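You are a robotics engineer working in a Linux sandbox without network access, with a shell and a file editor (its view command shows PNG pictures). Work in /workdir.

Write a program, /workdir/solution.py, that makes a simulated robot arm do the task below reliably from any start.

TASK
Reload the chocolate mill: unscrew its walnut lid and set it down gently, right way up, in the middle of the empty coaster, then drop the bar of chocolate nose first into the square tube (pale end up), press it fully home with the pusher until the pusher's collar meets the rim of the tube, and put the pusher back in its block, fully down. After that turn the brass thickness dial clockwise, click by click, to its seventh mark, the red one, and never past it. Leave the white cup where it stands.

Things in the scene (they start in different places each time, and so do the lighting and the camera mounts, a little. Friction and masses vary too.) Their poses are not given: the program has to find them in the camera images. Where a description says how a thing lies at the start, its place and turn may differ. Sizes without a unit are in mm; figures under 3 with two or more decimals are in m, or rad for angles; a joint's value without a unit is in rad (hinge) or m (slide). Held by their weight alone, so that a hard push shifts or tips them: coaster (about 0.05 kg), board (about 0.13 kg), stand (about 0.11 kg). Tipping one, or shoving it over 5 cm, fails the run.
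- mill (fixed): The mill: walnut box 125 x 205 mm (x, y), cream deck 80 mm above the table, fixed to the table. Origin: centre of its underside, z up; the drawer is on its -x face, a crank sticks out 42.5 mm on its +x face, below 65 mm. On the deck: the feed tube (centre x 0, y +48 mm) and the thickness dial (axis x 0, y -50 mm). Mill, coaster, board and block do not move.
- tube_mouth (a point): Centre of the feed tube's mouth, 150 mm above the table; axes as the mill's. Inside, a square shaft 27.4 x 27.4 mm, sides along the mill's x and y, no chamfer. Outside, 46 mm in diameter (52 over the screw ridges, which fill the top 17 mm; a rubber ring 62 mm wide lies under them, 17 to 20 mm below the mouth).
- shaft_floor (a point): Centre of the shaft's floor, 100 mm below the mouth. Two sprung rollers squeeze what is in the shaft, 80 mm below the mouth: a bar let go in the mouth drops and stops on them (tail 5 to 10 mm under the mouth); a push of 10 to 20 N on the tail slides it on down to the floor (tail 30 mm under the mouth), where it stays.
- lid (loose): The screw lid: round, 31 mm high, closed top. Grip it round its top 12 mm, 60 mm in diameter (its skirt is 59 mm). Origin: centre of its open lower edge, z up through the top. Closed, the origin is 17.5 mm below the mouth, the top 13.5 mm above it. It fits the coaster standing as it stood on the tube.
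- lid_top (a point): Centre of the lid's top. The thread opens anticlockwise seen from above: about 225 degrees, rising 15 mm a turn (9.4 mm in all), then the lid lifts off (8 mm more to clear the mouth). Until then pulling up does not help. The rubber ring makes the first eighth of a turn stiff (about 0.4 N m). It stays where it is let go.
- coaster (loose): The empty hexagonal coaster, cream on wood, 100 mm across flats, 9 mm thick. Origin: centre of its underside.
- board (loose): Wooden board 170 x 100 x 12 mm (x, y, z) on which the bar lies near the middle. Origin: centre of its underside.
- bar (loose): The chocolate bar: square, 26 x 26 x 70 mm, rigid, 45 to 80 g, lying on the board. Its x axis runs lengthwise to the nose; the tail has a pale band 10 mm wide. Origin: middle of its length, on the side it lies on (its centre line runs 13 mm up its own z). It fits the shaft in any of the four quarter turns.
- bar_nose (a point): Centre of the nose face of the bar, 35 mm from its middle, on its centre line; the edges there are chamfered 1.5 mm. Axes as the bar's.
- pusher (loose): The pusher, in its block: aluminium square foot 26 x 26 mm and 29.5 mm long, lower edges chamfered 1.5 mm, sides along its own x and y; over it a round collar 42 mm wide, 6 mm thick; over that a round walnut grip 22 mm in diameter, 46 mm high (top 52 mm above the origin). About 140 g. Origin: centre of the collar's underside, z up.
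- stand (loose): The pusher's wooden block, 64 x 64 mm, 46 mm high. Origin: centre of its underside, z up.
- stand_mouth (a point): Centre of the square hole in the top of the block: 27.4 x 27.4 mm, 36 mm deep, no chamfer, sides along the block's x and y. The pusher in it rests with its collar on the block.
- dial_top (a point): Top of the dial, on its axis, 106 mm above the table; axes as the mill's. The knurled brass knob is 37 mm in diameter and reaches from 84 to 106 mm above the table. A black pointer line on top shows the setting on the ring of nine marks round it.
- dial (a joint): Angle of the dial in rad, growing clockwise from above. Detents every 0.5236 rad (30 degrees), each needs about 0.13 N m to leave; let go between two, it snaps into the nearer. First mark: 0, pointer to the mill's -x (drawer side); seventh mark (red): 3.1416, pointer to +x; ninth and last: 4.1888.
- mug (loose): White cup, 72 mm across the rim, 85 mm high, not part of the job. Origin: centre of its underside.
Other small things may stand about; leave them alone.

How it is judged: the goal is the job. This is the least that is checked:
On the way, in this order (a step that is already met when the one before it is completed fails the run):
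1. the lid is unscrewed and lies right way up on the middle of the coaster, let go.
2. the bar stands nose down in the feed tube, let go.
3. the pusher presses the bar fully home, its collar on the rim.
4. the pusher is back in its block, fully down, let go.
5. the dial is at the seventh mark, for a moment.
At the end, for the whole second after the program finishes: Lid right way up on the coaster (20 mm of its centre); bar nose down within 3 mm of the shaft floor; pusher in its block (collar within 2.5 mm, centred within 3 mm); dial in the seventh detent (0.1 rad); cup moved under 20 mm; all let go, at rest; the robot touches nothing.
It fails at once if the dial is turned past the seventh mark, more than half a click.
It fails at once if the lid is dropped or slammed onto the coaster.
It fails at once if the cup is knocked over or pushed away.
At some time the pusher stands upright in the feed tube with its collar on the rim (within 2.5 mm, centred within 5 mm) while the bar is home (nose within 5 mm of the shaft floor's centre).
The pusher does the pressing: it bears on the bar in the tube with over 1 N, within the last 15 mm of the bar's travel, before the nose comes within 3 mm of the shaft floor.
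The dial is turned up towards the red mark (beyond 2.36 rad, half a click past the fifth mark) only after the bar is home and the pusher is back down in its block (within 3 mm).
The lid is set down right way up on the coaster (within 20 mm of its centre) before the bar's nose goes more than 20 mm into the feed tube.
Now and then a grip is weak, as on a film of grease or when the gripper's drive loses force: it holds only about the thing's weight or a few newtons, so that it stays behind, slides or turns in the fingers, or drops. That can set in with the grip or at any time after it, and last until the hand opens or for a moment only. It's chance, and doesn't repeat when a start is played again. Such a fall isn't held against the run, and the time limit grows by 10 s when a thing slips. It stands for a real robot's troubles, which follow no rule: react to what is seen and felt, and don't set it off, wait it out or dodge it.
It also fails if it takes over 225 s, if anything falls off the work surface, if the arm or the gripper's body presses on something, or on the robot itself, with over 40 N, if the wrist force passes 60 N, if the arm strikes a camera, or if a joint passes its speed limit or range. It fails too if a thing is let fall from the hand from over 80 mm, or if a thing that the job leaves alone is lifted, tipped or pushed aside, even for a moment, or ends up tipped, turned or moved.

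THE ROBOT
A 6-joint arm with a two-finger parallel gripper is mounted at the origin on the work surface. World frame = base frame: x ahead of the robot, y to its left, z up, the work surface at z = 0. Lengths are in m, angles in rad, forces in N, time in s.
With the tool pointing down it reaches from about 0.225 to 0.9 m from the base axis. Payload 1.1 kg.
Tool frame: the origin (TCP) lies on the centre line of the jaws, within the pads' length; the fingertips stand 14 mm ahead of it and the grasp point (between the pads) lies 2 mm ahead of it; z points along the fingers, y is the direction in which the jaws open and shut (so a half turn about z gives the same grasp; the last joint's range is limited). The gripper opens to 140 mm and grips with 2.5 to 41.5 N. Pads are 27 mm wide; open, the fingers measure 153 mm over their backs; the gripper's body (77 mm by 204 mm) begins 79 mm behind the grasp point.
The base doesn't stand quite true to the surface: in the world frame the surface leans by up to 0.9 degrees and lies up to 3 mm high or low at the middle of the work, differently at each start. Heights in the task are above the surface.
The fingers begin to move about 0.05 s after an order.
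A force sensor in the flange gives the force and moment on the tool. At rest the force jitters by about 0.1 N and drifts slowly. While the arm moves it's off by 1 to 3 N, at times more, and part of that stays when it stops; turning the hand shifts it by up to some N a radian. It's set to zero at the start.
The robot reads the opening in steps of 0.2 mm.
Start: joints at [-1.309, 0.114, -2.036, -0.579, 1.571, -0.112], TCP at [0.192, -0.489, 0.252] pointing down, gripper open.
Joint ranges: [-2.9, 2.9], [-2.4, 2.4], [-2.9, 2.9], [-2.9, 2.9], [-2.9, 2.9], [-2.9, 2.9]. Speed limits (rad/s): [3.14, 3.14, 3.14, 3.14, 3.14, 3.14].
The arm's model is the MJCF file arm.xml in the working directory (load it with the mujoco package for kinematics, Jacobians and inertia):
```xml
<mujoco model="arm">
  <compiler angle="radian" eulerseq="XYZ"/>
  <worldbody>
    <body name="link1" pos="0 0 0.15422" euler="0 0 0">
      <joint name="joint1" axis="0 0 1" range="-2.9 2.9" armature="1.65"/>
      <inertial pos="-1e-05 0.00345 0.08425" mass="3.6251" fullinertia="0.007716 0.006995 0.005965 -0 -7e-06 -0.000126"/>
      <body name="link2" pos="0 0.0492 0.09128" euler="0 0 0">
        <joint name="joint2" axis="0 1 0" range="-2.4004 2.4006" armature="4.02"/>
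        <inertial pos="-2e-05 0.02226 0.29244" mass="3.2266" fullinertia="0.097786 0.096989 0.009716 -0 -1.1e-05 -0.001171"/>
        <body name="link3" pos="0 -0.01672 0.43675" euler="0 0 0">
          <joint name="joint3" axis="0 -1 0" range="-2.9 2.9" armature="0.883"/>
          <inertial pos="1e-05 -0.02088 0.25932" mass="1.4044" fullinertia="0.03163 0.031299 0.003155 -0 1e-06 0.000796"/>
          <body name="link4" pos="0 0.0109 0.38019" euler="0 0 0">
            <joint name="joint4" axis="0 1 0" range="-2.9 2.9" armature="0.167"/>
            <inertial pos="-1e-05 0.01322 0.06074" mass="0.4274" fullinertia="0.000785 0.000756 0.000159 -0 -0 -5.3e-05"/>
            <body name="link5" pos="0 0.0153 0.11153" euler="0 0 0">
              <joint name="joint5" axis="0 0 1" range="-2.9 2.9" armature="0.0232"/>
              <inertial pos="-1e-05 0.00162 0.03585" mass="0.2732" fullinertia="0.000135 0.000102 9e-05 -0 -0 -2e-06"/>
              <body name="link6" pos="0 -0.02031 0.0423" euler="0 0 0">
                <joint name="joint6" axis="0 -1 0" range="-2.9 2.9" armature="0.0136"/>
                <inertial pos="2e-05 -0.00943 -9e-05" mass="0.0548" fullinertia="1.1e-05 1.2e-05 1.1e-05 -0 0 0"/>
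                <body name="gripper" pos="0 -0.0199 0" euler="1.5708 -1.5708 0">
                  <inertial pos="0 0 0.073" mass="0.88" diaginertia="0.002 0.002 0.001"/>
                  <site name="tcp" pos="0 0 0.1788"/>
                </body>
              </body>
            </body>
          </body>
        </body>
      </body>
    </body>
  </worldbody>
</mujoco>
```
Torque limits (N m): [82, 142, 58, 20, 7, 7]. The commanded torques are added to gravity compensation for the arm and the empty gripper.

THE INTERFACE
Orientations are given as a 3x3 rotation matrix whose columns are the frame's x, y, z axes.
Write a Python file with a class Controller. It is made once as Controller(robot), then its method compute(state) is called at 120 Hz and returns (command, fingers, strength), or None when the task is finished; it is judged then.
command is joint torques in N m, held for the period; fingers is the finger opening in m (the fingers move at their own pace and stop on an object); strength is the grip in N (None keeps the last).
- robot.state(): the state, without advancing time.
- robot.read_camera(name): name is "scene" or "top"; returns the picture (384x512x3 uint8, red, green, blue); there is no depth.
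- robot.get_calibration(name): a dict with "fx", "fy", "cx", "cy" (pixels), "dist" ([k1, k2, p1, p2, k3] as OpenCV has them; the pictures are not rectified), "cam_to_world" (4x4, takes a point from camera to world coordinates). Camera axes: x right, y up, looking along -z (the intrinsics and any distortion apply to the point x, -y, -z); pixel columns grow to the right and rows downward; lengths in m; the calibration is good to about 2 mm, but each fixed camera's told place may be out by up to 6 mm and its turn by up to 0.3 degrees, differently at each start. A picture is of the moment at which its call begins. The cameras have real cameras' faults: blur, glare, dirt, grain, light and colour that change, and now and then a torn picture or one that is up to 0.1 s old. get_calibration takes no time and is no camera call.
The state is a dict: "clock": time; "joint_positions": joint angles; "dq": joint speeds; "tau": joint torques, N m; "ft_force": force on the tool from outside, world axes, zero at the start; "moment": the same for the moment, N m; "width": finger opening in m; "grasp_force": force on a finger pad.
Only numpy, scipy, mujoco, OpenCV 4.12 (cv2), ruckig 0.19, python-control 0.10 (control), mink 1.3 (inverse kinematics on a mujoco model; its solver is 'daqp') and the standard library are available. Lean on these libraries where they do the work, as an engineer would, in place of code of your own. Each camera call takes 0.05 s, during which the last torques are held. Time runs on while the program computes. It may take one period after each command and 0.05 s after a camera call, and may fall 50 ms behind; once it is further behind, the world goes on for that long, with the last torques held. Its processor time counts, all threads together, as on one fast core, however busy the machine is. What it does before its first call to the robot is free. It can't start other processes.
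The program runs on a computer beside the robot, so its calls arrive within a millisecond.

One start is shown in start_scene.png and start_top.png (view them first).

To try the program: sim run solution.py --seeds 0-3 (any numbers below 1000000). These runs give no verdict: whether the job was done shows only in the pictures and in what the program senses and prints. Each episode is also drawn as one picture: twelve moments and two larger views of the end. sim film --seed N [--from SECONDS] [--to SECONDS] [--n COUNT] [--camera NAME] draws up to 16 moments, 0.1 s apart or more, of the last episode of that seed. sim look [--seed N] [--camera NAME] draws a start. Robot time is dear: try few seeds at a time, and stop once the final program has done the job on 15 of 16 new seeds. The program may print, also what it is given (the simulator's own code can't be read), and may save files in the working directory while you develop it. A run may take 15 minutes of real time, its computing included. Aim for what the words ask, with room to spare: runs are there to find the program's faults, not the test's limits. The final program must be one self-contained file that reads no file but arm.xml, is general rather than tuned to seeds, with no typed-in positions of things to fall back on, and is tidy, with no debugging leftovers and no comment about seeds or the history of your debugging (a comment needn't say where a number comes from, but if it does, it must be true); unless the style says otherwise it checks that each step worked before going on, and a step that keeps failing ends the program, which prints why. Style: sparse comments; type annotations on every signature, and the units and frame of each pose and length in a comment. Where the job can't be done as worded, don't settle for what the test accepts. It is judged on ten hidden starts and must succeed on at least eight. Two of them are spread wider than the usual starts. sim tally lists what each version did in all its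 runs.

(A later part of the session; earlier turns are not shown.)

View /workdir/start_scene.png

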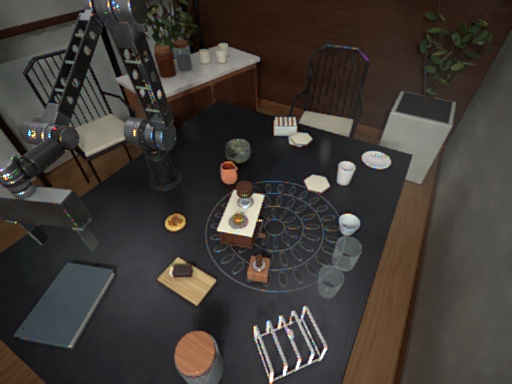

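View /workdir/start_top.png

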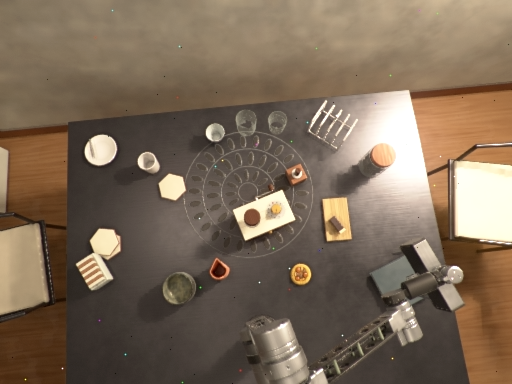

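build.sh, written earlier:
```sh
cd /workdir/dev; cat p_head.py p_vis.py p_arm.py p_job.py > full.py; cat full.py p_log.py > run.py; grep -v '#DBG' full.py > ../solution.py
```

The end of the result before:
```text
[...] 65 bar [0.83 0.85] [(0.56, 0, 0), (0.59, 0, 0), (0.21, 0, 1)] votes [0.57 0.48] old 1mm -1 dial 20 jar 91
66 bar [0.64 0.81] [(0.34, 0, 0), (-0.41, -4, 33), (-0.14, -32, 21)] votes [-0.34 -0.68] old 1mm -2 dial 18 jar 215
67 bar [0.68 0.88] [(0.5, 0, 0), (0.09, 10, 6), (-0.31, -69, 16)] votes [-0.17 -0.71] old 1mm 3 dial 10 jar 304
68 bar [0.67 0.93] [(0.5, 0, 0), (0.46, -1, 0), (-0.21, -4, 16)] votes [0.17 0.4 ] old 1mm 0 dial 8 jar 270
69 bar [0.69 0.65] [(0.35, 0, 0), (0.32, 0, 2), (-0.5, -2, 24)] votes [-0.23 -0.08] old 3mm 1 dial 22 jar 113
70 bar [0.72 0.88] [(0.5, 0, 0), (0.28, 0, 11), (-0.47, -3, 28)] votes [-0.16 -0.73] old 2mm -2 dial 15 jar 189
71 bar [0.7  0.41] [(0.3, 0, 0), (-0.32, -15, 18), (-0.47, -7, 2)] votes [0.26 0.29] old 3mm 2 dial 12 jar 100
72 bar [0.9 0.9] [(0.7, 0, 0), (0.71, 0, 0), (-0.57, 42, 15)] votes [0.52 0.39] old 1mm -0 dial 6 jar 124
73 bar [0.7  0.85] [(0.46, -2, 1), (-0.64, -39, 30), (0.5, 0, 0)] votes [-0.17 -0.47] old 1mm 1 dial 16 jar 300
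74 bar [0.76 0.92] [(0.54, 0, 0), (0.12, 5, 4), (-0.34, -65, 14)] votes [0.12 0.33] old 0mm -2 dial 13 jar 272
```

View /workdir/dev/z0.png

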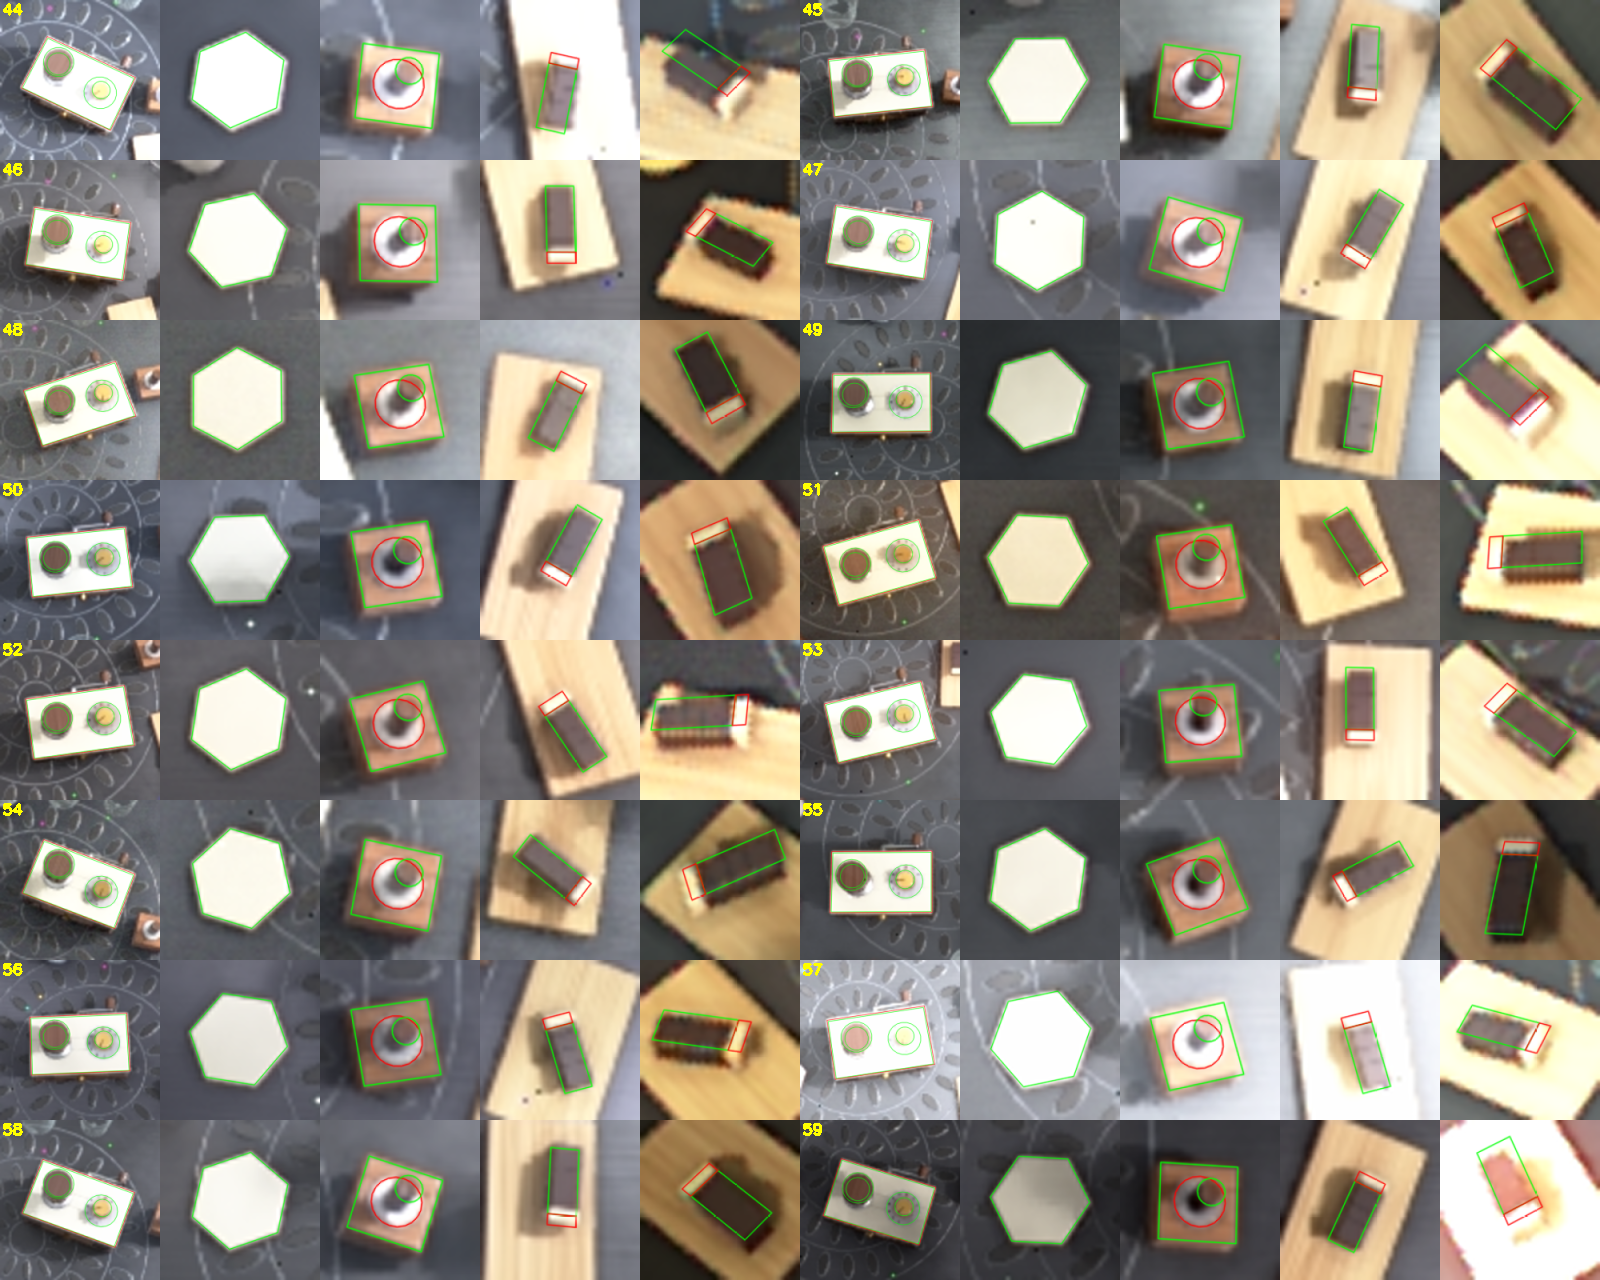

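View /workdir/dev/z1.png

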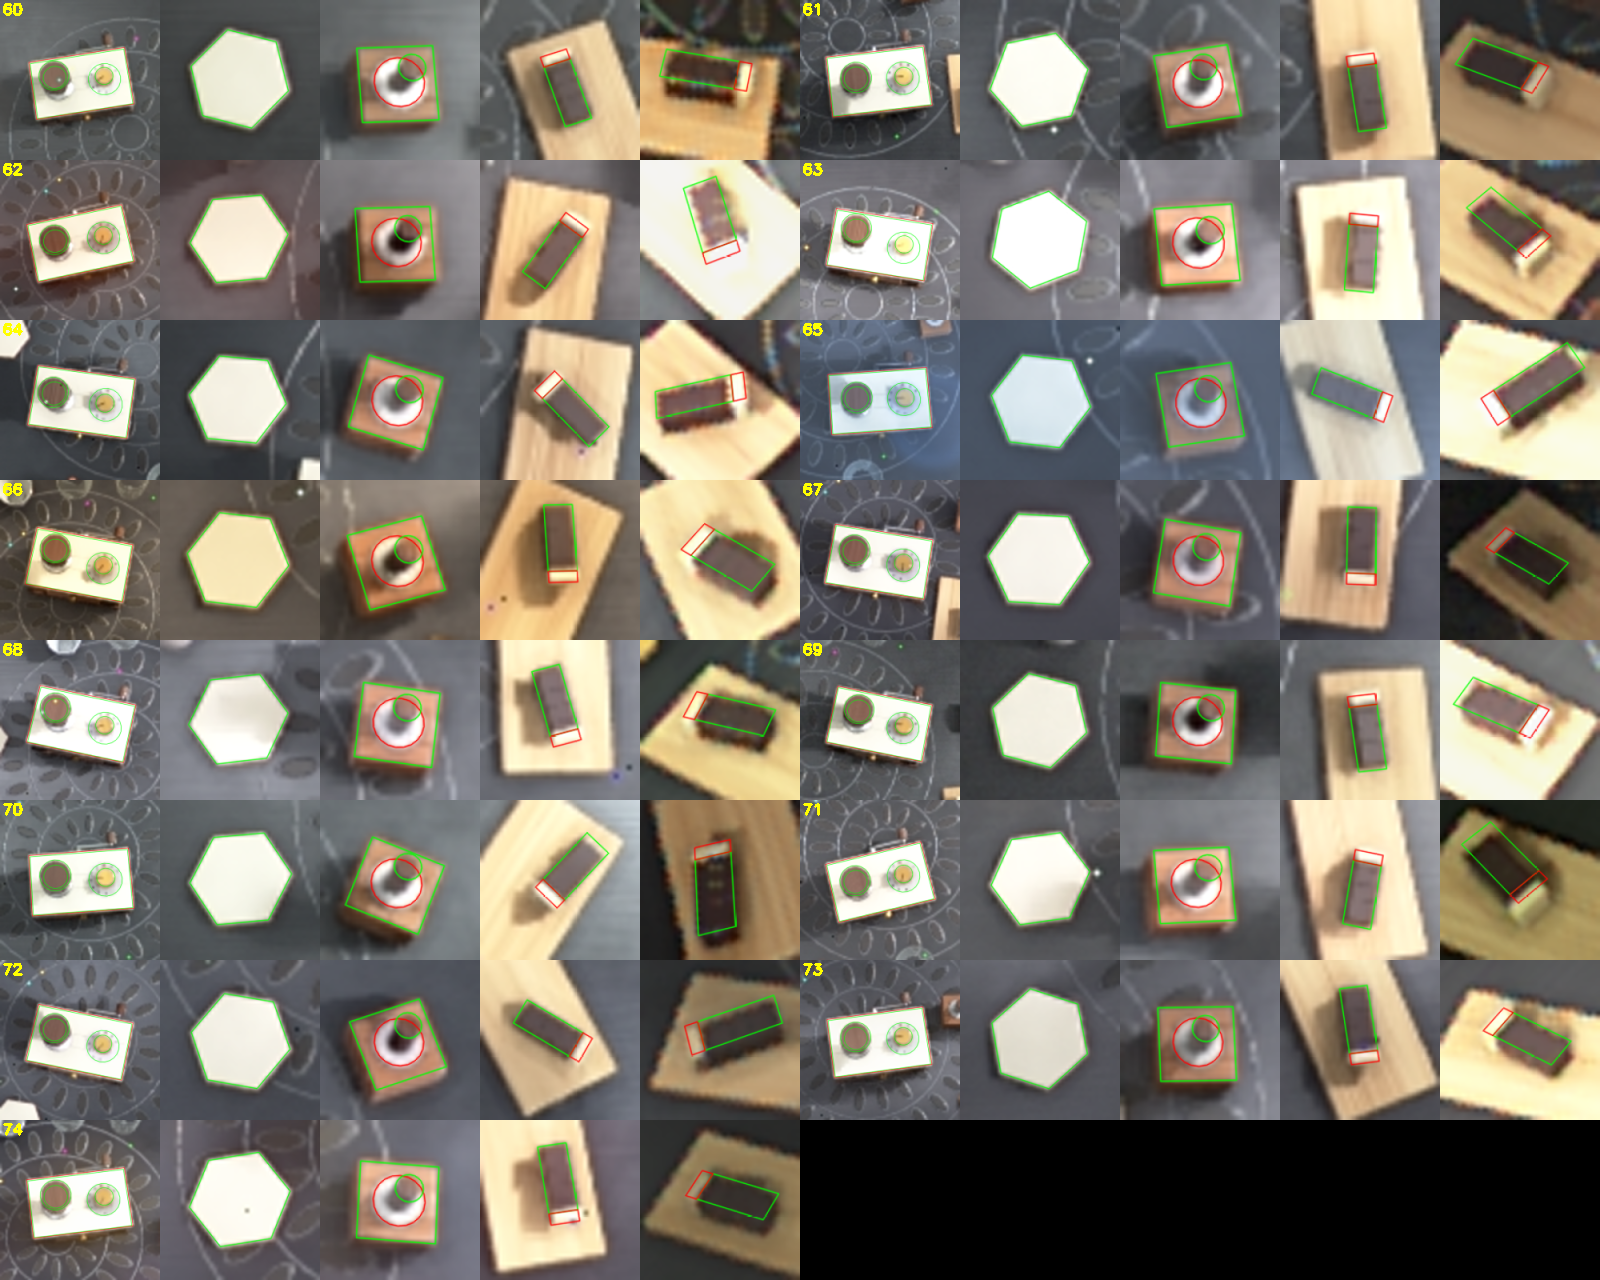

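```bash
cd /workdir && sh dev/build.sh; md5sum solution.py; wc -l solution.py; awk 'length>120' solution.py | wc -l; grep -n -i -E "DBG|seed|debug|open\(" solution.py; sim tally | tail -20
```

```bash
cd /workdir && cat solution.py | sed -n 1,640p
```

```bash
cd /workdir && cat solution.py | sed -n 641,1000p
```

```bash
cd /workdir && cat solution.py | sed -n '1001,$p'
```

```text
54dd7bca2426c29bab13fc074649403b  solution.py
1280 solution.py
0
version 1, dev/cap.py: 1 runs, on seeds 0; peak wrist force 0 N, highest fall 0 mm, largest shift of a thing to be left alone 0 mm
version 2, dev/cap.py: 74 runs, on seeds 1-19,100-123,214,300-329; peak wrist force 0 N, highest fall 0 mm, largest shift of a thing to be left alone 0 mm
version 3, dev/ident.py: 1 runs, on seeds 0; peak wrist force 1 N, highest fall 0 mm, largest shift of a thing to be left alone 0 mm
version 4, dev/run.py: 1 runs, on seeds 0; peak wrist force 26 N, highest fall 32 mm, largest shift of a thing to be left alone 0 mm
version 5, dev/run.py: 8 runs, on seeds 1-8; peak wrist force 27 N, highest fall 34 mm, largest shift of a thing to be left alone 0 mm
version 6, dev/inj.py: 4 runs, on seeds 9-12; peak wrist force 27 N, highest fall 186 mm, largest shift of a thing to be left alone 4 mm
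version 7, dev/inj.py: 4 runs, on seeds 13-16; peak wrist force 27 N, highest fall 155 mm, largest shift of a thing to be left alone 1 mm
version 8, solution.py: 16 runs, on seeds 200-215; peak wrist force 28 N, highest fall 36 mm, largest shift of a thing to be left alone 4 mm
The program as it stands hasn't run.
```

```text
"""Reload the chocolate mill: lid off, bar in, press it home, pusher back, dial to the red mark.

Units are m, rad, N and s. Poses are in the world (robot base) frame unless a comment says otherwise.
Things are found by fitting drawn models to both cameras; the tight fits are then finished by touch.
"""
from __future__ import annotations

import itertools
from collections import deque
from contextlib import suppress
from dataclasses import dataclass, replace
from operator import itemgetter
from typing import Any, Callable, Generator, Iterator, Sequence

import cv2
import mink
import mujoco
import numpy as np
from ruckig import InputParameter, Ruckig, Trajectory
from scipy.optimize import approx_fprime, least_squares, minimize
from scipy.spatial.transform import Rotation
from scipy.special import softmax

cv2.setNumThreads(1)

Array = np.ndarray
Steps = Generator[None, None, Any]  # a piece of the job; it yields once per control period

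DT = 1 / 120
UP = np.array([0.0, 0.0, 1.0])
REACH = (0.225, 0.9)  # m from the base axis

# Sizes of the things, m. Heights are above the work surface; *_AT are in the mill's frame.
DECK_HEIGHT = 0.080
TUBE_AT = np.array([0.0, 0.048, 0.150])
DIAL_AT = np.array([0.0, -0.050, 0.106])
LID_ABOVE_MOUTH = 0.0135
LID_HEIGHT, LID_WIDTH = 0.031, 0.060
COASTER_HEIGHT = 0.009
BOARD_HEIGHT = 0.012
BAR_LENGTH, BAR_WIDTH = 0.070, 0.026
BLOCK_HEIGHT = 0.046
FOOT_LENGTH, PUSHER_TOP, HANDLE_WIDTH = 0.0295, 0.052, 0.022
KNOB_WIDTH = 0.037
THREAD_RISE = 0.015 / (2 * np.pi)  # m per rad
CLICK = np.pi / 6
RED_MARK = 6  # clicks from the first mark


class Failure(Exception):
    """The job cannot go on."""


class Setback(Exception):
    """An attempt at a step went wrong; the step can be tried again."""


def turn(axis: Array, angle: float) -> Array:
    return Rotation.from_rotvec(np.asarray(axis, float) * angle).as_matrix()


def wrap(angle: float, period: float = 2 * np.pi) -> float:
    return (angle + period / 2) % period - period / 2


@dataclass(frozen=True)
class Pose:
    p: Array  # origin, m
    R: Array  # columns are the frame's axes

    @staticmethod
    def upright(p: Sequence[float], yaw: float) -> Pose:
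        return Pose(np.array(p, float), turn(UP, yaw))

    @property
    def yaw(self) -> float:
        return float(np.arctan2(self.R[1, 0], self.R[0, 0]))

    def at(self, local: Sequence[float]) -> Array:
        return np.asarray(local) @ self.R.T + self.p

    def shifted(self, offset: Array) -> Pose:
        return Pose(self.p + offset, self.R)

    def inverse(self) -> Pose:
        return Pose(-self.R.T @ self.p, self.R.T)

    def __matmul__(self, other: Pose) -> Pose:
        return Pose(self.at(other.p), self.R @ other.R)


# ---------------------------------------------------------------- vision

@dataclass(frozen=True)
class Solid:
    """A prism along its thing's z axis; outline (anticlockwise), bottom and top in m, in the thing's frame."""
    outline: Array
    bottom: float
    top: float
    colour: tuple[int, int, int]

    def corners(self) -> Array:
        return np.array([[[x, y, z] for x, y in self.outline] for z in (self.bottom, self.top)])


def rectangle(length: float, width: float, x: float = 0.0) -> Array:
    return np.array([[-1, -1], [1, -1], [1, 1], [-1, 1]]) * [length / 2, width / 2] + [x, 0]


def disc(diameter: float, y: float = 0.0, sides: int = 20) -> Array:
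    a = np.arange(sides) * 2 * np.pi / sides
    return np.c_[np.cos(a), np.sin(a)] * diameter / 2 + [0, y]


CREAM, WALNUT, STEEL, BRASS = (235, 230, 210), (105, 70, 55), (175, 175, 180), (220, 170, 70)
PALE_WOOD, RED_WOOD, CHOCOLATE, TABLE = (235, 205, 155), (165, 105, 70), (70, 52, 50), (70, 70, 76)
Model = Sequence[Solid]
Thing = tuple[Model, Pose]
MILL = (Solid(rectangle(0.121, 0.201), 0.0, 0.076, WALNUT),
        Solid(rectangle(0.125, 0.205), 0.076, DECK_HEIGHT, CREAM),
        Solid(disc(0.068, DIAL_AT[1]), DECK_HEIGHT, 0.082, STEEL),
        Solid(disc(KNOB_WIDTH, DIAL_AT[1]), 0.084, DIAL_AT[2], BRASS),
        Solid(disc(0.046, TUBE_AT[1]), DECK_HEIGHT, TUBE_AT[2], STEEL))
CLOSED_MILL = (*MILL, Solid(disc(LID_WIDTH, TUBE_AT[1]), 0.1325, TUBE_AT[2] + LID_ABOVE_MOUTH, WALNUT))
LID = (Solid(disc(LID_WIDTH), 0.0, LID_HEIGHT, WALNUT),)
COASTER = (Solid(disc(0.1155, sides=6), 0.0, COASTER_HEIGHT, CREAM),)
BOARD = (Solid(rectangle(0.170, 0.100), 0.0, BOARD_HEIGHT, PALE_WOOD),)
BAR = (Solid(rectangle(0.060, BAR_WIDTH, 0.005), 0.0, BAR_WIDTH, CHOCOLATE),
       Solid(rectangle(0.010, BAR_WIDTH, -0.030), 0.0, BAR_WIDTH, CREAM))
DARK_PART = (replace(BAR[0], outline=rectangle(0.060, BAR_WIDTH)),)  # the bar less its band, about its own middle
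PUSHER = (Solid(rectangle(0.026, 0.026), -FOOT_LENGTH, 0.0, STEEL),
          Solid(disc(0.042), 0.0, 0.006, STEEL),
          Solid(disc(HANDLE_WIDTH), 0.006, PUSHER_TOP, WALNUT))
BLOCK = (Solid(rectangle(0.064, 0.064), 0.0, BLOCK_HEIGHT, RED_WOOD),)
FULL_BLOCK = (*BLOCK, *(replace(s, bottom=s.bottom + BLOCK_HEIGHT, top=s.top + BLOCK_HEIGHT) for s in PUSHER[1:]))

# Weights of red, green and blue that make a thing stand out from what it lies on.
BRIGHT, WARM, DARK = (0.4, 0.4, 0.2), (1.2, 0.0, -1.1), (-0.5, -0.5, 0.0)


def distance(points: Array, model: Model, pose: Pose) -> Array:
    """How far each point is from the side or top of the model, m; negative inside."""
    local = pose.inverse().at(points)
    gaps = []
    for solid in model:
        edges = np.roll(solid.outline, -1, 0) - solid.outline
        normals = edges[:, ::-1] * [1, -1] / np.linalg.norm(edges, axis=1, keepdims=True)
        beside = (local[:, :2] @ normals.T - (normals * solid.outline).sum(1)).max(1)
        gaps.append(np.maximum(beside, local[:, 2] - solid.top))
    return np.min(gaps, 0)


class Camera:
    def __init__(self, calibration: dict[str, Any]) -> None:
        self.focal = np.array([calibration["fx"], calibration["fy"]])
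        self.centre = np.array([calibration["cx"], calibration["cy"]])
        self.distortion = np.array(calibration["dist"], float)
        matrix = np.array(calibration["cam_to_world"], float)
        self.position, self.R = matrix[:3, 3].copy(), matrix[:3, :3]  # m, world frame
        self.image = np.zeros((1, 1, 3), np.float32)
        self.earlier = self.image  # a picture from before a thing was carried

    def project(self, points: Array) -> Array:
        local = (points - self.position) @ self.R
        x, y = -local[..., 0] / local[..., 2], local[..., 1] / local[..., 2]
        k1, k2, p1, p2, k3 = self.distortion
        r2 = x * x + y * y
        radial = 1 + r2 * (k1 + r2 * (k2 + r2 * k3))
        return self.centre + self.focal * np.stack([x * radial + 2 * p1 * x * y + p2 * (r2 + 2 * x * x),
                                                    y * radial + 2 * p2 * x * y + p1 * (r2 + 2 * y * y)], -1)

    def sample(self, points: Array, image: Array | None = None) -> Array:
        pixels = self.project(points).astype(np.float32)
        return cv2.remap(self.image if image is None else image, pixels, None, cv2.INTER_LINEAR,
                         borderMode=cv2.BORDER_REPLICATE)

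    def expose(self, frames: Sequence[Array]) -> None:
        """Merge frames of a still scene, evening out flicker and leaving out torn parts."""
        stack = np.array(frames, np.float32)
        level = stack[:, ::4, ::4].mean((1, 2), keepdims=True)
        stack *= np.median(level, 0) / level
        self.image = (stack.sum(0) - stack.max(0) - stack.min(0)) / (len(stack) - 2)

    def backdrop(self) -> Array:
        """The earlier picture under the present light."""
        ratio = cv2.resize((self.image + 10) / (self.earlier + 10), None, fx=0.1, fy=0.1, interpolation=cv2.INTER_AREA)
        return (self.earlier + 10) * cv2.resize(cv2.medianBlur(ratio, 5), self.image.shape[1::-1]) - 10


class Patch:
    """The pixels on and round a thing in one camera, and how well a drawn model explains them."""
    SUBPIXELS = 5

    def __init__(self, camera: Camera, model: Model, pose: Pose, margin: int, behind: Array) -> None:
        """`behind` is what the thing hides: one colour, or a whole picture."""
        self.camera, self.model = camera, model
        self.corners = [solid.corners() for solid in model]
        pixels = camera.project(pose.at(np.vstack([c.reshape(-1, 3) for c in self.corners])))
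        self.origin = np.floor(pixels.min(0)).astype(int) - margin - 1
        self.size = np.ceil(pixels.max(0)).astype(int) + margin + 2 - self.origin
        columns, rows = np.meshgrid(np.arange(self.size[0]), np.arange(self.size[1]))
        mask = np.zeros(columns.shape, np.uint8)
        cv2.fillConvexPoly(mask, cv2.convexHull(np.rint(pixels - self.origin).astype(np.int32)), 1)
        self.mask = cv2.dilate(mask, cv2.getStructuringElement(cv2.MORPH_ELLIPSE, (2 * margin + 1,) * 2)) > 0
        height, width = camera.image.shape[:2]
        where = (np.clip(rows[self.mask] + self.origin[1], 0, height - 1),
                 np.clip(columns[self.mask] + self.origin[0], 0, width - 1))
        self.seen = camera.image[where].astype(float)
        self.behind = np.broadcast_to(behind, camera.image.shape)[where].astype(float)
        self.ramps = np.c_[columns[self.mask], rows[self.mask]] / self.size - 0.5
        self.owner = np.kron(rows * self.size[0] + columns, np.ones((self.SUBPIXELS,) * 2, int)).ravel()
        self.colours = np.array([(0, 0, 0)] + [s.colour for s in model for _ in range(6)], float)
        if np.ndim(behind) == 3:  # match the exposure, going by the table round about
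            column, row = np.clip(self.origin + self.size // 2, 45, (width - 45, height - 45))
            table = np.percentile(behind[row - 45:row + 45:6, column - 45:column + 45:6], 35, axis=(0, 1))
            self.colours = np.minimum(self.colours * np.clip(table / TABLE, 0.6, 3.0), 255)

    def cover(self, pose: Pose) -> Array:
        """The share of each pixel taken by the background (column 0) and by up to six faces per solid."""
        n = self.SUBPIXELS
        labels = np.zeros(self.size[::-1] * n, np.uint8)
        eye = pose.inverse().at(self.camera.position)
        for index in sorted(range(len(self.model)), key=lambda i: self.depth_order(i, eye)):
            solid = self.model[index]
            pixels = self.camera.project(pose.at(self.corners[index])) - self.origin
            low, high = np.rint(((pixels + 0.5) * n - 0.5) * 16).astype(np.int32)
            first = 1 + 6 * index
            cv2.fillConvexPoly(labels, cv2.convexHull(np.vstack([low, high])), first + 1, shift=4)
            if len(low) == 4:
                for i, j in ((0, 1), (1, 2), (2, 3), (3, 0)):
                    along, sight = solid.outline[j] - solid.outline[i], eye[:2] - solid.outline[i]
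                    if along[1] * sight[0] > along[0] * sight[1]:
                        cv2.fillConvexPoly(labels, np.array([low[i], low[j], high[j], high[i]]), first + 2 + i, shift=4)
            if not solid.bottom < eye[2] < solid.top:
                cv2.fillConvexPoly(labels, high if eye[2] > solid.top else low, first, shift=4)
        faces = len(self.colours)
        counts = np.bincount(self.owner * faces + labels.ravel(), minlength=self.size.prod() * faces)
        shares = counts.reshape(self.size[1], self.size[0], faces).astype(np.float32) / n ** 2
        return cv2.GaussianBlur(shares, (3, 3), 0.55)[self.mask].astype(float)

    def depth_order(self, index: int, eye: Array) -> tuple[float, float]:
        solid = self.model[index]
        return solid.top * np.sign(eye[2]), -float(np.linalg.norm(solid.outline.mean(0) - eye[:2]))

    def residual(self, pose: Pose) -> Array:
        """What is left once every face is given the colour that suits it best."""
        cover = self.cover(pose)
        bare = cover[:, :1]
        basis = np.c_[cover, bare * self.ramps, bare * (1 - bare)]  # the last takes up the glow round bright things
        target = self.seen - bare * self.behind
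        colours = np.linalg.solve(basis.T @ basis + 1e-3 * np.eye(basis.shape[1]), basis.T @ target)
        return (basis @ colours - target).ravel() / (self.seen.std(0).mean() + 5)

    def likeness(self, pose: Pose) -> float:
        """Correlation between the picture and the model in its usual colours, both less the background."""
        cover = self.cover(pose)
        opponent = np.array([[0.35, 0.35, 0.3], [0.8, 0.0, -0.8], [0.4, -0.8, 0.4]]).T
        drawn = (cover @ self.colours + (cover[:, :1] - 1) * self.behind) @ opponent
        seen = (self.seen - self.behind) @ opponent
        drawn, seen = drawn - drawn.mean(0), seen - seen.mean(0)
        return float((drawn * seen).sum() / (np.linalg.norm(drawn) * np.linalg.norm(seen) + 1e-9))


@dataclass(frozen=True)
class Sighting:
    poses: tuple[Pose, ...]  # m, world frame, as each camera has it
    likeness: tuple[float, ...]
    misfit: float  # the share of the pictures' variance that the model's shape leaves unexplained

    @property
    def score(self) -> float:
        """Likeness less misfit, and less if the cameras disagree, as they do on a thing of another height."""
        apart = np.linalg.norm(self.poses[0].p - self.poses[1].p)
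        return float(np.mean(self.likeness) - 2 * self.misfit - 10 * max(apart - 0.008, 0))

    @property
    def pose(self) -> Pose:
        weights = np.array([2.0, 1.0]) * np.clip(self.likeness, 0.05, 1) ** 4
        return Pose(np.average([pose.p for pose in self.poses], 0, weights), self.poses[0].R)


class Eyes:
    """Finds things in the two cameras. A `level` is the height of the work surface, m."""
    NAMES = ("top", "scene")
    CELL = 0.003  # m, the grid on which outlines are searched

    def __init__(self, calibrations: Sequence[dict[str, Any]]) -> None:
        self.cameras = [Camera(c) for c in calibrations]

    def candidates(self, solid: Solid, base: float, contrast: Sequence[float], period: float, count: int,
                   near: Array | None = None, radius: float = 0.045) -> list[Pose]:
        """The best places for the outline of the solid's top face, the thing standing at height `base` (m).

        The search covers the reach ahead of the robot, or `radius` (m) round the point `near`."""
        low, high = ((0.1, -0.75), (REACH[1], 0.75)) if near is None else (near[:2] - radius, near[:2] + radius)
        pad = int(np.linalg.norm(solid.outline, axis=1).max() / self.CELL) + 2
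        nx, ny = (np.subtract(high, low) / self.CELL).astype(int)
        x, y = np.meshgrid(low[0] + self.CELL * np.arange(-pad, nx + pad),
                           low[1] + self.CELL * np.arange(-pad, ny + pad), indexing="ij")
        yaws = np.arange(0, period - 1e-6, min(np.radians(10), 2.0 / pad))
        scores = np.zeros((len(yaws), nx, ny), np.float32)
        for camera, slack in zip(self.cameras, (1, 9)):
            flat = camera.sample(np.dstack([x, y, np.full_like(x, base + solid.top)])) @ np.float32(contrast)
            slope = np.dstack(np.gradient(cv2.GaussianBlur(flat, (0, 0), 1.0)))
< truncated lines 305-379 >
...e sighted thing's origin is seen at `truth`."""
        for camera, pose in zip(self.cameras, sighting.poses):
            camera.position += truth - pose.p

    def find_mill(self) -> Sighting:
        guesses = self.candidates(MILL[1], 0.0, BRIGHT, np.pi, 2)
        return self.best("mill", CLOSED_MILL, both_ways(guesses), 1)

    def find_block(self, level: float, near: Array | None = None) -> Pose:
        guesses = self.candidates(BLOCK[0], level, WARM, np.pi / 2, 6, near)
        return self.best("pusher's block", FULL_BLOCK, guesses, 3).pose

    def find_coaster(self, level: float, near: Array | None = None) -> Pose:
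        """Judged from above: the mill can hide it from the scene camera, and a stack of coasters fits less well."""
        guesses = self.candidates(COASTER[0], level, BRIGHT, np.pi / 3, 5, near)
        sighting = max((self.fit(COASTER, guess) for guess in guesses), key=lambda s: s.likeness[0])
        if sighting.likeness[0] < 0.7:
            raise Setback("cannot see the coaster")
        return sighting.poses[0]

    def find_board(self, level: float, near: Array | None = None, apart: Sequence[Thing] = ()) -> Pose:
        """Goes by its bright outline, `apart` from the other things, since overexposure can take its colour away."""
        guesses = [guess for guess in self.candidates(BOARD[0], level, BRIGHT, np.pi, 4, near)
                   if all(distance(guess.p[None] - UP, *thing)[0] > 0.03 for thing in apart)]
        return self.best("board", BOARD, guesses[:1], least=0.3).pose

    def find_bar(self, board: Pose) -> Pose:
        face = board.at(BOARD[0].corners()[1])
        x, y = np.mgrid[-0.08:0.08:20j, -0.045:0.045:12j]
        spots = board.at(np.dstack([x, y, np.full_like(x, BOARD_HEIGHT)]))
        bare = []  # the pictures with the board painted over in its own colour
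        for camera in self.cameras:
            colour = np.percentile(camera.sample(spots), 60, (0, 1))
            corners = np.rint(camera.project(face)).astype(np.int32)
            bare.append(cv2.fillConvexPoly(camera.image.copy(), corners, colour.tolist()))
        guesses = self.candidates(DARK_PART[0], board.p[2] + BOARD_HEIGHT, DARK, np.pi, 6, board.p, 0.08)
        underside = DARK_PART[0].corners()[0] - UP
        guesses = [guess for guess in guesses if distance(guess.at(underside), BOARD, board).max() < 0.008]
        dark = self.best("bar", DARK_PART, guesses, 3, bare)
        # The band is at the end of the dark part that has the whiter spot next to it.
        x, y = np.mgrid[0.029:0.043:8j, -0.009:0.009:7j]
        band = np.dstack([x, y, np.full_like(x, BAR_WIDTH)])
        vote = 0.0
        for camera, pose in zip(self.cameras, dark.poses):
            ahead, behind = (np.percentile(camera.sample(pose.at(band * [side, 1, 1]))[..., 2], 75) for side in (1, -1))
            vote += np.log((behind + 20) / (ahead + 20))
        if abs(vote) < 0.03:
            raise Setback("cannot tell the bar's nose from its tail")
        return dark.pose @ Pose.upright((0, 0, 0), 0 if vote > 0 else np.pi) @ Pose.upright((-0.005, 0, 0), 0)

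    def changed_places(self, near: Array, ignored: Sequence[tuple[Array, float]], supports: Sequence[Thing]) -> Array:
        """Points on the table or a support, round `near`, that have changed most since the remembered pictures.

        Changes in the `ignored` balls (centre and radius, m) do not count."""
        x, y = np.mgrid[-0.3:0.3:self.CELL, -0.3:0.3:self.CELL] + near[:2, None, None]
        ground = np.dstack([x, y, np.full_like(x, supports[0][1].p[2])])
        for (solid, *_), pose in supports:
            over = distance(ground.reshape(-1, 3) - UP, (solid,), pose).reshape(x.shape) < 0
            ground[over, 2] = pose.p[2] + solid.top
        views = []
        for camera in self.cameras:
            change = np.linalg.norm(np.log((camera.image + 30) / (camera.backdrop() + 30)), axis=2)
            for centre, radius in ignored:
                pixels = radius * camera.focal[0] / np.linalg.norm(centre - camera.position)
                cv2.circle(change, np.rint(camera.project(centre)).astype(int).tolist(), round(pixels), 0.0, -1)
            views.append(cv2.GaussianBlur(camera.sample(ground + 0.02 * UP, change), (0, 0), 3))
        change = (np.sqrt(views[0] * views[1]) + 0.5 * views[0]) * (np.hypot(x, y) > REACH[0])
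        noise, places = 3 * np.median(change) + 0.08, []
        while len(places) < 4 and change.max() > noise:
            places.append(ground.reshape(-1, 3)[change.argmax()])
            change[np.hypot(x - places[-1][0], y - places[-1][1]) < 0.035] = 0
        return np.array(places)

    def find_fallen(self, model: Model, ways: Sequence[Sequence[Pose]], places: Array,
                    empty: Sequence[Array]) -> Pose | None:
        """The thing's pose about one of the places, but not at a point known to be `empty`.

        `ways` holds, for each way the thing can rest, its possible turns at the origin."""
        behind = [camera.backdrop() for camera in self.cameras]
        shifts = np.mgrid[-1:2, -1:2, 0:1].reshape(3, -1).T * 0.016

        def ranked(poses: Sequence[Pose]) -> list[Pose]:
            poses = [pose for pose in poses if all(np.linalg.norm((pose.p - p)[:2]) > 0.025 for p in empty)]
            return sorted(poses, key=lambda pose: -self.glance(model, pose, behind))

        sightings = []
        for rests in ways:
            guesses = ranked([rest.shifted(place + shift) for place in places for rest in rests for shift in shifts])
            guesses = ranked([self.climb(model, guess, behind) for guess in guesses[:6]])
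            sightings += [self.fit(model, guess, behind) for guess in guesses[:1]]
        sightings = [sighting for sighting in sightings if max(sighting.likeness) > 0.62]
        return max(sightings, key=lambda s: s.score).pose if sightings else None

    def sees_tail(self, mill: Pose) -> bool:
        """Whether the inside of the feed tube has turned pale, like the deck, since the remembered pictures."""
        x, y = np.mgrid[-0.007:0.007:7j, -0.007:0.007:7j]
        inside = mill.at(np.dstack([x, y, np.full_like(x, -0.005)]) + TUBE_AT)
        deck = mill.at(np.dstack([7 * x, 12 * y, np.full_like(x, DECK_HEIGHT)]))
        gained = missing = 0.0
        for camera in self.cameras:
            empty = camera.sample(inside, camera.backdrop()).mean()
            gained += camera.sample(inside).mean() - empty
            missing += max(np.median(camera.sample(deck).mean(2)) - empty, 0) + 10
        return bool(gained > 0.25 * missing)

    def pointer_evidence(self, mill: Sighting) -> Array:
        """For each of the dial's nine marks, the log-likelihood that the pointer is on it."""
        evidence = np.zeros(9)
        for camera, pose in zip(self.cameras, mill.poses):
            centre = camera.project(pose.at(DIAL_AT))
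            to_pixels = (camera.project(pose.at(DIAL_AT + 0.01 * np.eye(3)[:2])) - centre).T / 0.01
            pixels = np.rint(centre).astype(int) + np.mgrid[-8:9, -8:9].reshape(2, -1).T
            on_top = (pixels - centre) @ np.linalg.inv(to_pixels).T / (KNOB_WIDTH / 2)
            inside = np.linalg.norm(on_top, axis=1) < 0.85
            pixels, (x, y) = pixels[inside], on_top[inside].T
            shade = np.log(camera.image[pixels[:, 1], pixels[:, 0]] @ [0.4, 0.5, 0.1] + 10)
            rim = (x * x + y * y) ** 3
            shading = np.linalg.qr(np.c_[np.ones_like(x), x, y, rim, rim * x, rim * y])[0]
            shade -= shading @ (shading.T @ shade)
            for mark in range(9):
                line = np.outer(np.linspace(0.003, 0.017, 15), [-np.cos(mark * CLICK), np.sin(mark * CLICK)])
                gaps = pixels[:, None] - (centre + line @ to_pixels.T)
                drawn = -np.exp(-(gaps ** 2).sum(2) / (2 * 0.55 ** 2)).sum(1)
                drawn -= shading @ (shading.T @ drawn)
                match = drawn @ shade / (np.linalg.norm(drawn) * np.sqrt(shade @ shade + len(shade) * 0.008 ** 2))
                evidence[mark] += 14 * max(match, 0) ** 2
        return evidence


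def both_ways(poses: Sequence[Pose]) -> list[Pose]:
    return [Pose(pose.p, pose.R @ turn(UP, angle)) for pose in poses for angle in (0, np.pi)]


# ---------------------------------------------------------------- arm

FINGERTIP, GRASP_POINT = 0.014, 0.002  # m ahead of the TCP
POINTING_DOWN = np.diag([1.0, -1.0, -1.0])
FIRM = 40.0  # N, grip


def hand_down(p: Array, yaw: float) -> Pose:
    """The TCP at p (m, world frame), pointing down."""
    return Pose(np.array(p, float), turn(UP, yaw) @ POINTING_DOWN)


def hand_points(opening: float) -> Array:
    """Points on the gripper's body and fingers, m, in the tool frame."""
    body = np.mgrid[-0.0385:0.0385:6j, -0.102:0.102:13j, -0.165:-0.077:5j].reshape(3, -1).T
    finger = np.mgrid[-0.0135:0.0135:3j, 0:0.007:2j, -0.077:FINGERTIP:8j].reshape(3, -1).T + [0, opening / 2, 0]
    finger[:, 1] += 0.15 * (FINGERTIP - finger[:, 2]) * (finger[:, 1] > opening / 2)
    return np.vstack([body, finger, finger * [1, -1, 1]])


def share(length: float, speed: float, acceleration: float) -> Iterator[float]:
    """The share done, period by period, of a jerk-limited rest-to-rest move (m or rad)."""
    length = max(length, 1e-6)
    request, path = InputParameter(1), Trajectory(1)
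    request.current_position, request.target_position = [0.0], [length]
    request.max_velocity, request.max_acceleration, request.max_jerk = [speed], [acceleration], [10 * acceleration]
    Ruckig(1).calculate(request, path)
    for t in np.arange(DT, path.duration + DT, DT):
        yield path.at_time(min(t, path.duration))[0][0] / length


def beyond(value: Array, band: float) -> Array:
    return value - np.clip(value, -band, band)


class Kinematics:
    LIMIT = np.array([2.85, 2.35, 2.85, 2.85, 2.85, 2.85])

    def __init__(self, model: mujoco.MjModel) -> None:
        self.configuration = mink.Configuration(model)
        self.task = mink.FrameTask("tcp", "site", position_cost=1.0, orientation_cost=0.3)

    def forward(self, q: Array) -> Pose:
        self.configuration.update(q)
        data = self.configuration.data
        return Pose(data.site_xpos[0].copy(), data.site_xmat[0].reshape(3, 3).copy())

    def wrist(self, q: Array) -> Array:
        """Centres of the three wrist joints, m."""
        self.configuration.update(q)
        return self.configuration.data.xpos[4:7].copy()

    def follow(self, q: Array, pose: Pose, iterations: int = 2) -> Array:
        self.configuration.update(q)
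        self.task.set_target(mink.SE3.from_rotation_and_translation(mink.SO3.from_matrix(pose.R), pose.p))
        for _ in range(iterations):
            step = mink.solve_ik(self.configuration, [self.task], 1.0, "daqp", damping=1e-7, limits=[])
            self.configuration.integrate_inplace(step, 0.3 / max(0.3, np.abs(step).max()))
            if np.abs(step).max() < 1e-4:
                break
        return self.configuration.q

    def solve(self, pose: Pose) -> Array | None:
        """Joints for a TCP pose with the elbow up and the wrist unflipped; None if there are none."""
        q = np.array([np.arctan2(pose.p[1], pose.p[0]), 0.2, -1.9, -0.53, np.pi / 2, 0.0])
        twist = self.forward(q).R.T @ pose.R
        q[5] = np.arctan2(twist[1, 0] - twist[0, 1], twist[0, 0] + twist[1, 1])
        q = self.follow(q, pose, 25)
        q[5] = wrap(q[5])
        reached = self.forward(q)
        exact = np.linalg.norm(reached.p - pose.p) < 1e-4 and np.allclose(reached.R, pose.R, atol=1e-3)
        return q if exact and q[2] < -0.3 and 0.2 < q[4] and (np.abs(q) < self.LIMIT).all() else None


class Arm:
    """A stiff joint servo, and the free and force-guided moves built on it."""
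    BANDWIDTH = 40.0  # rad/s
    WRIST_STIFFNESS = np.array([0, 0, 0, 60.0, 50.0, 25.0])  # N m/rad, on top of the inertia-shaped gains
    DRY_FRICTION = np.array([1.5, 2.0, 1.0, 0.45, 0.12, 0.125])  # N m
    VISCOUS_FRICTION = np.array([1.2, 1.3, 0.8, 0.22, 0.23, 0.19])  # N m s/rad
    TORQUE_LIMIT = np.array([82, 142, 58, 20, 7, 7]) * 0.6  # N m
    SOFTNESS = np.array([0.0015, 0.0015, 0.001])  # m/s per N, along world x, y, z

    def __init__(self) -> None:
        self.model = mujoco.MjModel.from_xml_path("arm.xml")
        self.model.opt.gravity[:] = 0
        self.data = mujoco.MjData(self.model)
        self.kinematics = Kinematics(self.model)
        self.q = self.dq = self.q_goal = self.q_last = self.dq_last = self.integral = np.zeros(6)
        self.pose = self.goal = Pose(np.zeros(3), np.eye(3))  # TCP, measured and commanded, m, world frame
        self.wrenches: deque[Array] = deque(maxlen=24)
        self.bias = np.zeros(6)
        self.tares: list[tuple[Array, Array]] = []  # tool axes and force reading, with nothing touched
        self.turning_bias = np.zeros(3)  # N, the part of the sensor's offset that is fixed in the tool frame
        self.peak_lift = 0.0  # N, the greatest upward force met in the last press
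        self.drift = np.zeros(3)  # m/s, the filtered velocity of giving way
        self.width = self.pad_force = self.clock = 0.0  # m, N, s
        self.opening, self.strength = 0.14, FIRM  # as ordered, m and N
        self.held_width: float | None = None  # m, while something is gripped
        self.resting = False

    def sense(self, state: dict[str, Any]) -> None:
        self.q, self.dq = np.array(state["joint_positions"]), np.array(state["dq"])
        self.width, self.pad_force, self.clock = state["width"], state["grasp_force"], state["clock"]
        self.pose = self.kinematics.forward(self.q)
        if not self.wrenches or self.resting:
            self.q_goal = self.q_last = self.q
            self.goal, self.integral, self.resting = self.pose, np.zeros(6), False
        self.wrenches.append(np.r_[state["ft_force"], state["moment"]])

    def torque(self) -> Array:
        dq_goal = (self.q_goal - self.q_last) / DT
        ddq_goal = np.clip((dq_goal - self.dq_last) / DT, -12, 12)
        error = self.q_last - self.q
        dq_now = (dq_goal + self.dq_last) / 2
        self.q_last, self.dq_last = self.q_goal, dq_goal
        if self.resting:
            return np.zeros(6)
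        self.data.qpos[:], self.data.qvel[:] = self.q, self.dq
        mujoco.mj_forward(self.model, self.data)
        spring, damper = np.zeros(6), np.zeros(6)
        mujoco.mj_mulM(self.model, self.data, spring, self.BANDWIDTH ** 2 * error)
        mujoco.mj_mulM(self.model, self.data, damper, ddq_goal + 1.6 * self.BANDWIDTH * (dq_now - self.dq))
        spring += self.WRIST_STIFFNESS * error
        self.integral = np.clip(self.integral + 5 * DT * spring, -self.DRY_FRICTION - 0.3, self.DRY_FRICTION + 0.3)
        friction = 0.8 * self.DRY_FRICTION * np.tanh(dq_goal / 0.004) + self.VISCOUS_FRICTION * dq_goal
        return np.clip(spring + damper + self.integral + friction + self.data.qfrc_bias,
                       -self.TORQUE_LIMIT, self.TORQUE_LIMIT)
```

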